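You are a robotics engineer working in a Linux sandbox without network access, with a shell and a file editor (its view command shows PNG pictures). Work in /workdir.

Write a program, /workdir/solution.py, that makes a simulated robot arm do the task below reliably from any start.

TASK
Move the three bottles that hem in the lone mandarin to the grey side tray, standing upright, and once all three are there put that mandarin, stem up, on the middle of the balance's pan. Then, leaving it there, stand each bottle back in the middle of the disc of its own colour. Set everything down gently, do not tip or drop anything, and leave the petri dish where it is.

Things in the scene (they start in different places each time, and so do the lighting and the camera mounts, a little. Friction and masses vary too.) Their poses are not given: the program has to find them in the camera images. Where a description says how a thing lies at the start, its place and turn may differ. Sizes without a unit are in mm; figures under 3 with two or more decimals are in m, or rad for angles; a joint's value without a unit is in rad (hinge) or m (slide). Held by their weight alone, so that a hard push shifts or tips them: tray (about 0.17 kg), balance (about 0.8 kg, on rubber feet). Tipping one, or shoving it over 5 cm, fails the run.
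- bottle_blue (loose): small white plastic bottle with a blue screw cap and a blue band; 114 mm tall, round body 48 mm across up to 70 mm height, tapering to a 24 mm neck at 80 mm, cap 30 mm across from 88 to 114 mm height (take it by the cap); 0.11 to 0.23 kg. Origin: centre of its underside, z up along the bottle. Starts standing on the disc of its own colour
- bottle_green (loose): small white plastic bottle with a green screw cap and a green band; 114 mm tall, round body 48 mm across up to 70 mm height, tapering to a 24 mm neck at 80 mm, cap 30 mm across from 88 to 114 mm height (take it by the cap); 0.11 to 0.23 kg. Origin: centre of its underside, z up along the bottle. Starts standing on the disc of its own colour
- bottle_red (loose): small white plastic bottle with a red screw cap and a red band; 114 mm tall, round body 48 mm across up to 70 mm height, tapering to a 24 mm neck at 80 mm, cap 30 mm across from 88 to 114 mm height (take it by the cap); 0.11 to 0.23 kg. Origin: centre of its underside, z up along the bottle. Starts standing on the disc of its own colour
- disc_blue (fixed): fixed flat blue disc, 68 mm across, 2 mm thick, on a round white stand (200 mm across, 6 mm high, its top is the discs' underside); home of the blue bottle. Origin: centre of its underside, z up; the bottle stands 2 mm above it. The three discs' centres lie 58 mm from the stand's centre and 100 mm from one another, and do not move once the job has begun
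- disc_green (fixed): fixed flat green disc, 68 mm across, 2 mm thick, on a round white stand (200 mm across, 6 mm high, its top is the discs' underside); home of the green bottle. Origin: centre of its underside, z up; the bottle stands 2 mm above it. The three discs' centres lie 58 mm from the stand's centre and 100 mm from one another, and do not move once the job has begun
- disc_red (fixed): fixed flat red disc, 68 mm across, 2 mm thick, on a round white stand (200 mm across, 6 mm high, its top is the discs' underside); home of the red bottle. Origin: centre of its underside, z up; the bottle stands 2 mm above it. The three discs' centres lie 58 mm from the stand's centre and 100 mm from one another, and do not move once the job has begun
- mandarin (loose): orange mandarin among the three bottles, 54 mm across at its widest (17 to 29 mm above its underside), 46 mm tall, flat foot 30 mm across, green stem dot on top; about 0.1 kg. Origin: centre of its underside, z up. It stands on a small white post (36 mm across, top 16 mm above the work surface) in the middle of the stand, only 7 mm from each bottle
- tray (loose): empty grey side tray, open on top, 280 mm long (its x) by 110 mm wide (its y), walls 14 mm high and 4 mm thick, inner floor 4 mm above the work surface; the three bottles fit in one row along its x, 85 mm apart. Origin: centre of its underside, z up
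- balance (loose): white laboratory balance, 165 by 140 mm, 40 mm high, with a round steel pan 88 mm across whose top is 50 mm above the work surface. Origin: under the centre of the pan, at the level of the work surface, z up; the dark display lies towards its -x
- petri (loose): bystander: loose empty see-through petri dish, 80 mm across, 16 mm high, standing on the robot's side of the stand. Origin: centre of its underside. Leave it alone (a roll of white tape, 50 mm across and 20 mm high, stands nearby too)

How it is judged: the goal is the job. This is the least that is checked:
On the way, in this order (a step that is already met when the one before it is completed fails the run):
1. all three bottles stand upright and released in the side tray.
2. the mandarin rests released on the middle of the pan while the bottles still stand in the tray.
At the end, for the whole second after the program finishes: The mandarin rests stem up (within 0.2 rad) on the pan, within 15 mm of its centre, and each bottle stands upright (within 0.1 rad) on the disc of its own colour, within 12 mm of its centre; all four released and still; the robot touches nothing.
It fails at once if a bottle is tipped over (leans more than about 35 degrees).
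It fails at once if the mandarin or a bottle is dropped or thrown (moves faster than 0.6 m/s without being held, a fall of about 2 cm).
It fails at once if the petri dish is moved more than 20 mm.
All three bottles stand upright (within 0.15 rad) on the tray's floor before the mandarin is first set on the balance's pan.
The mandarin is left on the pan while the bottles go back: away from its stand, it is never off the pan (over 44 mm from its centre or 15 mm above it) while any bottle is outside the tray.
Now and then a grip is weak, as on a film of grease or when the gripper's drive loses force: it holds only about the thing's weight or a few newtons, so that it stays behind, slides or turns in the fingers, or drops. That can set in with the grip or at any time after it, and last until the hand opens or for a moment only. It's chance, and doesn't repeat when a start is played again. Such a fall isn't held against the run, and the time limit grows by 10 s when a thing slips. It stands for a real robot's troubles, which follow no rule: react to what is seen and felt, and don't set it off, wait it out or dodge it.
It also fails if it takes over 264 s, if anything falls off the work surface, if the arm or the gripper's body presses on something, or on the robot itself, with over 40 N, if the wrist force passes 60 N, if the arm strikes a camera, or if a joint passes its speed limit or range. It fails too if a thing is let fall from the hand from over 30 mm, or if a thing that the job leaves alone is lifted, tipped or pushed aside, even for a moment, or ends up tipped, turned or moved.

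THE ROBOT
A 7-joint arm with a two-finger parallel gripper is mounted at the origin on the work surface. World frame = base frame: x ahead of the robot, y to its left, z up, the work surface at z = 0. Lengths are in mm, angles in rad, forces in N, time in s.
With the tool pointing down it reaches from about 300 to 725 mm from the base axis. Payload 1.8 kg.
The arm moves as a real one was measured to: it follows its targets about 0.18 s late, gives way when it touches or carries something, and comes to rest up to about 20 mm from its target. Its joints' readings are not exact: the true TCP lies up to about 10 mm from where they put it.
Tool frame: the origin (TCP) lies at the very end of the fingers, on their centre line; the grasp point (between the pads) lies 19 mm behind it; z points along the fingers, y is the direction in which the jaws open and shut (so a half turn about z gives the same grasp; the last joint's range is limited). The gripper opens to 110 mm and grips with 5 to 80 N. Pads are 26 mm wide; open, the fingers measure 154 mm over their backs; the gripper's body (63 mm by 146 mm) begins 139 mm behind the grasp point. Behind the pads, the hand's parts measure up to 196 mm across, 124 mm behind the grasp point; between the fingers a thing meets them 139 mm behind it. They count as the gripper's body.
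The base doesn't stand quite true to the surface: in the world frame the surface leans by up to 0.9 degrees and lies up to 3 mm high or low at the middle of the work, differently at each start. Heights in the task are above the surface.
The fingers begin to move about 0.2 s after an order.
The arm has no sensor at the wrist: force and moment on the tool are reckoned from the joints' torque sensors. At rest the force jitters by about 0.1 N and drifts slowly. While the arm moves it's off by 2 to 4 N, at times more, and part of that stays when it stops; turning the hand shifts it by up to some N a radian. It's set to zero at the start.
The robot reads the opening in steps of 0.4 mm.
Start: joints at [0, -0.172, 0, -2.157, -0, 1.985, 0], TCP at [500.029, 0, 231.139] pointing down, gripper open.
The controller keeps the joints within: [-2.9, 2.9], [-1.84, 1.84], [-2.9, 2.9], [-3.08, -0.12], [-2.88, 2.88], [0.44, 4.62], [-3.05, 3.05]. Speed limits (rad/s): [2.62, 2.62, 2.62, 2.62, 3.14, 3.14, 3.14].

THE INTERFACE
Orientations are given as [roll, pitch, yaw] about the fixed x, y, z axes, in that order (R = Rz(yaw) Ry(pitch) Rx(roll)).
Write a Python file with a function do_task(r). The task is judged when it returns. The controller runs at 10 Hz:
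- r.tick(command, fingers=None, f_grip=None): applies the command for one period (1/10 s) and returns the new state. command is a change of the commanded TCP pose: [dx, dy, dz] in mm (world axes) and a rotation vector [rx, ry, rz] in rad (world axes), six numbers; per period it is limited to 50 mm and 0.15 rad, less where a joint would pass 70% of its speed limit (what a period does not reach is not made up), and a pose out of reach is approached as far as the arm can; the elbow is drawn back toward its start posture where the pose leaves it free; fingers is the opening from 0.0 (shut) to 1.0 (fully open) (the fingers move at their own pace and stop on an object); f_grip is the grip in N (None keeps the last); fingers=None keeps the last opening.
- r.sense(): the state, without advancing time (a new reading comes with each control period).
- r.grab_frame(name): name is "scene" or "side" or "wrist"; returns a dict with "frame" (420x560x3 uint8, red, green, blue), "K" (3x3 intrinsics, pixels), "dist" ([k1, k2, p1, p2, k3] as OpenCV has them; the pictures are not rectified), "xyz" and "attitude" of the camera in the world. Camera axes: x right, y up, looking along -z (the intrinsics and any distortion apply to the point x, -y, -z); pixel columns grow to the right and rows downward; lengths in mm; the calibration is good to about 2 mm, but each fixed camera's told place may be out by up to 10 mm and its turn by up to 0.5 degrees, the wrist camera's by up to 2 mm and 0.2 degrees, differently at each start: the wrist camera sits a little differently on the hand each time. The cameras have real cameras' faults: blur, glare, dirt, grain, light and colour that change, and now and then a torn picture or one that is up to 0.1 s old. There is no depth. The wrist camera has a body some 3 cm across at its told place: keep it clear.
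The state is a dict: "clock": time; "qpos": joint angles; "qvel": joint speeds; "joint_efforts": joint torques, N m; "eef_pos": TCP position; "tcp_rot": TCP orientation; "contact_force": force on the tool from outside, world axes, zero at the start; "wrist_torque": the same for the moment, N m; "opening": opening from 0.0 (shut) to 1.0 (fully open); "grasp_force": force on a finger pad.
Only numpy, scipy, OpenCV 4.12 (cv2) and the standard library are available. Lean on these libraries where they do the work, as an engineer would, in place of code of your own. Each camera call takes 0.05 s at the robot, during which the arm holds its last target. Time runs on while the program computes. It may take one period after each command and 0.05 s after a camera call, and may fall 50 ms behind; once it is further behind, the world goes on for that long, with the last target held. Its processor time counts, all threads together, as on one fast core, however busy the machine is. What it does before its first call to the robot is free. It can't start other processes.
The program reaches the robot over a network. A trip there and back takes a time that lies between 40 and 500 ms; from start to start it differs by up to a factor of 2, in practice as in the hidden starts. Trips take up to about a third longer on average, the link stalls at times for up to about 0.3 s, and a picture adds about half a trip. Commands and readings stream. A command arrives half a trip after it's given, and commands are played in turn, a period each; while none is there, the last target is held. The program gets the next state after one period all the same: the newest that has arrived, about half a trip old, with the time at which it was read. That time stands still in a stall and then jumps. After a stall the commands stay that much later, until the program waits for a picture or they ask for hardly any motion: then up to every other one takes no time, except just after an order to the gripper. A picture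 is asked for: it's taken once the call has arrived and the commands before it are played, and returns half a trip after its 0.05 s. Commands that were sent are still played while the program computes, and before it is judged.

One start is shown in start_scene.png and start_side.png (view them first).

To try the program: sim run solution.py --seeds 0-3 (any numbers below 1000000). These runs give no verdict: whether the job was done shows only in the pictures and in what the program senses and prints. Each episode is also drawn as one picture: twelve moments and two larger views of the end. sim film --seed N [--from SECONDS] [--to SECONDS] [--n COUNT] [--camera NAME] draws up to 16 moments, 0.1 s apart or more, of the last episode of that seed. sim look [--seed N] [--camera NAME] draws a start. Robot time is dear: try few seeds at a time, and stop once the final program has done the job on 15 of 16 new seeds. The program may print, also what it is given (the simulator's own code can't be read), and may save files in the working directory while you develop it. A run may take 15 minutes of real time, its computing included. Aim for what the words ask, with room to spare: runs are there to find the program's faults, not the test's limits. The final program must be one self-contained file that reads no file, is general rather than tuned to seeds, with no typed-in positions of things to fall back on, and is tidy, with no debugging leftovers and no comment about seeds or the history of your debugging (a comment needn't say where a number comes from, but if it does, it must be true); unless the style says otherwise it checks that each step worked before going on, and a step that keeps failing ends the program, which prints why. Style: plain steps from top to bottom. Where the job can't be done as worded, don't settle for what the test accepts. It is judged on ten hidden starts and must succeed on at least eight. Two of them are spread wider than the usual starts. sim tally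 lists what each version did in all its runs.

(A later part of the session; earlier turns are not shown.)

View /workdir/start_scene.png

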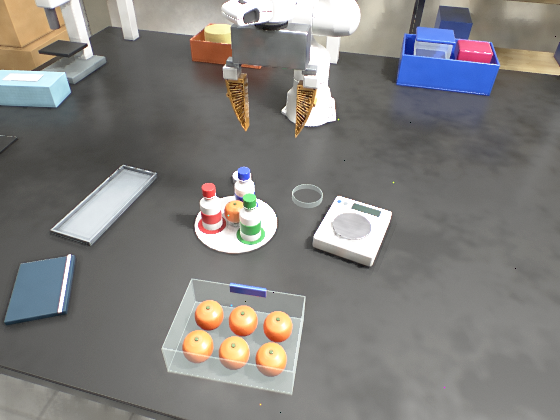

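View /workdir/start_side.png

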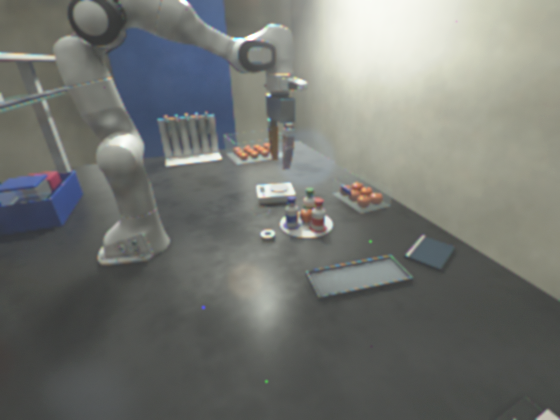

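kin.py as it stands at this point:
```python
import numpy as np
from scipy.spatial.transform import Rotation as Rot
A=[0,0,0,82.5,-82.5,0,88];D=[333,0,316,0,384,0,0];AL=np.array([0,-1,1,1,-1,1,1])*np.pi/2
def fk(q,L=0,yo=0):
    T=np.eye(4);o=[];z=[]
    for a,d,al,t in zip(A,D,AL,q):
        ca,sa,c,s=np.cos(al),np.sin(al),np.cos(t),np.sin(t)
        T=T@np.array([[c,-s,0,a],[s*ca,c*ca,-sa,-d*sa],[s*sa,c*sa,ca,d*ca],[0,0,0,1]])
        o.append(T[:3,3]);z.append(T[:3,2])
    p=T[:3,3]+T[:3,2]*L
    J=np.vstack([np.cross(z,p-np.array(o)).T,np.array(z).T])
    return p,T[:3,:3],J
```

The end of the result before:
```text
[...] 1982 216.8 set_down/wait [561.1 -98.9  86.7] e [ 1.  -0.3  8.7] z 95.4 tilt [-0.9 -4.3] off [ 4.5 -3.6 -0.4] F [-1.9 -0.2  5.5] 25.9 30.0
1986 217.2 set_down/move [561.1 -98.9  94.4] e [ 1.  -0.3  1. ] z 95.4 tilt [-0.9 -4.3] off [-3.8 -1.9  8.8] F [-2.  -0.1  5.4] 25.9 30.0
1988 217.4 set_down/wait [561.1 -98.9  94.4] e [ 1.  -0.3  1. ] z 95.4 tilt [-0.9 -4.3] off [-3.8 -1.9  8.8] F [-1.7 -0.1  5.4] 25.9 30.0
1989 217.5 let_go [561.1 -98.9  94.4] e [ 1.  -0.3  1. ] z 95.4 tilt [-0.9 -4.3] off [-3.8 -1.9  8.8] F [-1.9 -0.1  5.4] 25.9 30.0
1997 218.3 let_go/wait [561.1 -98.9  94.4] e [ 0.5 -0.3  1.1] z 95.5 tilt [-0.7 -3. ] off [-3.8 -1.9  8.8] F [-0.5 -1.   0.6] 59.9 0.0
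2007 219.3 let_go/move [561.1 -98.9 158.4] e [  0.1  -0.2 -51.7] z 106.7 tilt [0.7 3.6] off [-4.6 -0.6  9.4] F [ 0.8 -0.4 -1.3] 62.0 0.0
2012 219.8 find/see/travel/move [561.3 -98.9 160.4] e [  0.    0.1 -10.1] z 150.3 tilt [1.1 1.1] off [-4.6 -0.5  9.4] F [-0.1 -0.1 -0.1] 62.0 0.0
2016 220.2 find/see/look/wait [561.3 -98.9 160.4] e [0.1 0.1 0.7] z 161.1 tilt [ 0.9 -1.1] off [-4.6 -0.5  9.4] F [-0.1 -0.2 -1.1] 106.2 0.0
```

```bash
cd /workdir; which gcc cc g++ clang; cat > id4.py <<'E'
from kin import *
import pickle,glob,cv2
from scipy.optimize import least_squares
np.set_printoptions(precision=2,suppress=True,linewidth=220)
log,fr,ev=pickle.load(open('data/r_76839_0.pkl','rb'))
T=np.array([l[2] for l in log]);q=np.array([l[4]['qpos'] for l in log]);x=np.array([l[4]['eef_pos'] for l in log]);t=np.array([l[4]['clock'] for l in log])
rv=np.array([(Rot.from_euler('xyz',l[4]['tcp_rot'])*Rot.from_euler('x',np.pi)).as_rotvec() for l in log]);X=np.c_[x,rv]
free=np.array([l[4]['grasp_force']<1 for l in log])
J=np.array([fk(k,348.3)[2] for k in q]);Jf=np.array([fk(k,107)[2] for k in q]);Jf[:,:3]/=1000
i=np.arange(len(t));qd=np.gradient(q,axis=0)*10
v=np.linalg.norm(np.gradient(T[:,:3],axis=0),axis=1)*10
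slow=np.convolve(v>60,np.ones(12))[:len(v)]==0
Td=np.array([np.interp(i-6.5,i,T[:,a]) for a in range(6)]).T
dq=np.linalg.solve(np.delete(J,2,2),(Td-X)[...,None])[...,0];dq=np.insert(dq,2,0,1)
im=np.full((900,1800,3),255,'u1')
for row,kx in enumerate((0,400,750)):
    K=np.einsum('nai,a,naj->nij',Jf,np.array([kx]*3+[15.*(kx>0)]*3),Jf)+np.diag([40,30,50,25,35,25,10.])
    tau=np.einsum('nij,nj->ni',K,dq)
    for c,j in enumerate((0,1,3,4,5,6)):
        cv2.line(im,(c*300,row*300+150),(c*300+290,row*300+150),(200,200,200));cv2.line(im,(c*300+150,row*300),(c*300+150,row*300+290),(200,200,200))
        for k in np.where(slow)[0]: cv2.circle(im,(int(c*300+150+np.clip(qd[k,j]*2000,-140,140)),int(row*300+150-np.clip(tau[k,j]*50,-145,145))),1,(255,0,0) if free[k] else (0,0,255),-1)
cv2.imwrite('m0.png',im)
E
python3 id4.py
```

View /workdir/m0.png

```text
which: no gcc in (/usr/local/sbin:/usr/local/bin:/usr/sbin:/usr/bin:/sbin:/bin)
which: no cc in (/usr/local/sbin:/usr/local/bin:/usr/sbin:/usr/bin:/sbin:/bin)
which: no g++ in (/usr/local/sbin:/usr/local/bin:/usr/sbin:/usr/bin:/sbin:/bin)
which: no clang in (/usr/local/sbin:/usr/local/bin:/usr/sbin:/usr/bin:/sbin:/bin)
```

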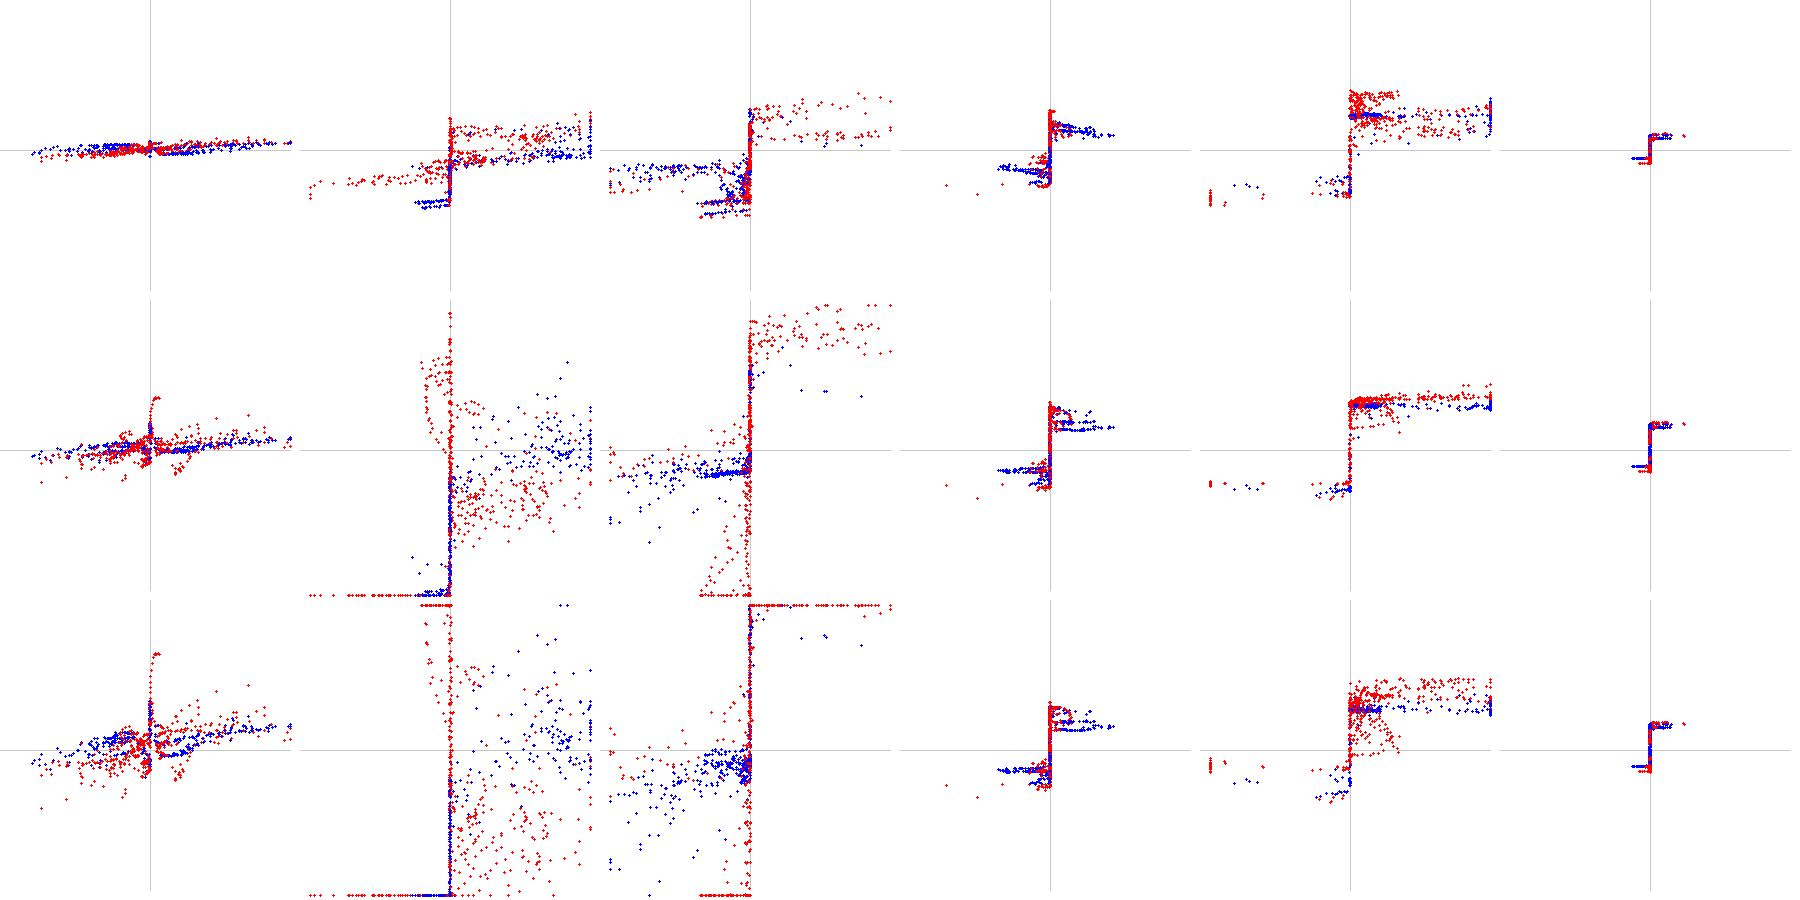

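```bash
cd /workdir; cat > id5.py <<'E'
from kin import *
import pickle,glob,cv2
from scipy.optimize import least_squares
np.set_printoptions(precision=3,suppress=True,linewidth=220)
runs=[]
for fn in sorted(glob.glob('data/p2*'))+['data/r_76839_0.pkl']:
    d=pickle.load(open(fn,'rb'));log=d[0]
    st=[l[-1] for l in log];T=np.array([np.r_[l[0],0,0,0] if len(l)==3 else l[2] for l in log])
    q=np.array([s['qpos'] for s in st]);x=np.array([s['eef_pos'] for s in st]);t=np.array([s['clock'] for s in st])
    X=np.c_[x,[(Rot.from_euler('xyz',s['tcp_rot'])*Rot.from_euler('x',np.pi)).as_rotvec() for s in st]]
    free=np.array([s['grasp_force']<1 for s in st])
    J=np.array([fk(k,348.3)[2] for k in q]);Jf=np.array([fk(k,107)[2] for k in q]);Jf[:,:3]/=1000
    qd=np.array([s['qvel'] for s in st])
    v=np.linalg.norm(np.gradient(T[:,:3],axis=0),axis=1)*10
    slow=np.convolve(v>55,np.ones(14))[:len(v)]==0
    # time at which each command was issued
    i=np.arange(len(t));off=t-i*.1;jump=np.r_[0,np.diff(t)>.55];seg=np.cumsum(jump)
    tc=i*.1+np.array([np.percentile(off[seg==k],60) for k in seg])
    runs.append((T,X,t,tc,np.linalg.inv(np.delete(J,2,2)),Jf,qd,slow&free))
def res(p,split=False):
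    kx,kr=p[:2];out={j:[] for j in (1,3,4,5,6)}
    kq=np.array([40,30,50,25,35,25,10.])
    for k,(T,X,t,tc,Ji,Jf,qd,ok) in enumerate(runs):
        Td=np.array([np.interp(t-p[2+k],tc,T[:,a]) for a in range(6)]).T
        dq=np.insert(np.einsum('nij,nj->ni',Ji,Td-X),2,0,1)
        K=np.einsum('nai,a,naj->nij',Jf,np.array([kx]*3+[kr]*3),Jf)+np.diag(kq)
        tau=np.einsum('nij,nj->ni',K,dq-0*qd)
        dx=np.einsum('nai,ni->na',Jf,qd)
        tau-=np.einsum('nai,na->ni',Jf,dx*np.array([p[6]]*3+[p[7]]*3))+qd*np.array([4,6,5,5,3,2,1])*p[8]
        tau-=Jf[:,2]*p[9]
        for n,j in enumerate(out):
            m=ok&(abs(qd[:,j])>.006)
            out[j].append(((tau[:,j]-p[10+2*n]-p[11+2*n]*np.sign(qd[:,j]))/np.sqrt(K[:,j,j]))[m]*7)
    if split: return {j:(len(np.concatenate(o)),np.median(abs(np.concatenate(o)))) for j,o in out.items()}
    return np.concatenate([np.concatenate(o) for o in out.values()])
p0=np.r_[400,15,.5,.4,.4,.4,37,2,1,0,-2,1.5,.7,1,0,.4,0,.8,0,.4]
r=least_squares(res,p0,loss='cauchy',f_scale=.1,x_scale='jac');p=r.x;print(p[:2],p[2:6],p[6:10],p[10:].reshape(-1,2),res(p,True))
E
python3 id5.py
```

```text
[416.833  11.947] [0.692 0.576 0.492 0.653] [10.315  1.768  0.334  3.23 ] [[ 0.299  1.203]
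 [-0.697  1.074]
 [ 0.014  0.419]
 [-0.273  0.778]
 [ 0.039  0.387]] {1: (633, np.float64(0.07721152746354734)), 3: (665, np.float64(0.05291611440515699)), 4: (262, np.float64(0.05334485581352212)), 5: (557, np.float64(0.030045859014543205)), 6: (239, np.float64(0.03387934642316499))}
```

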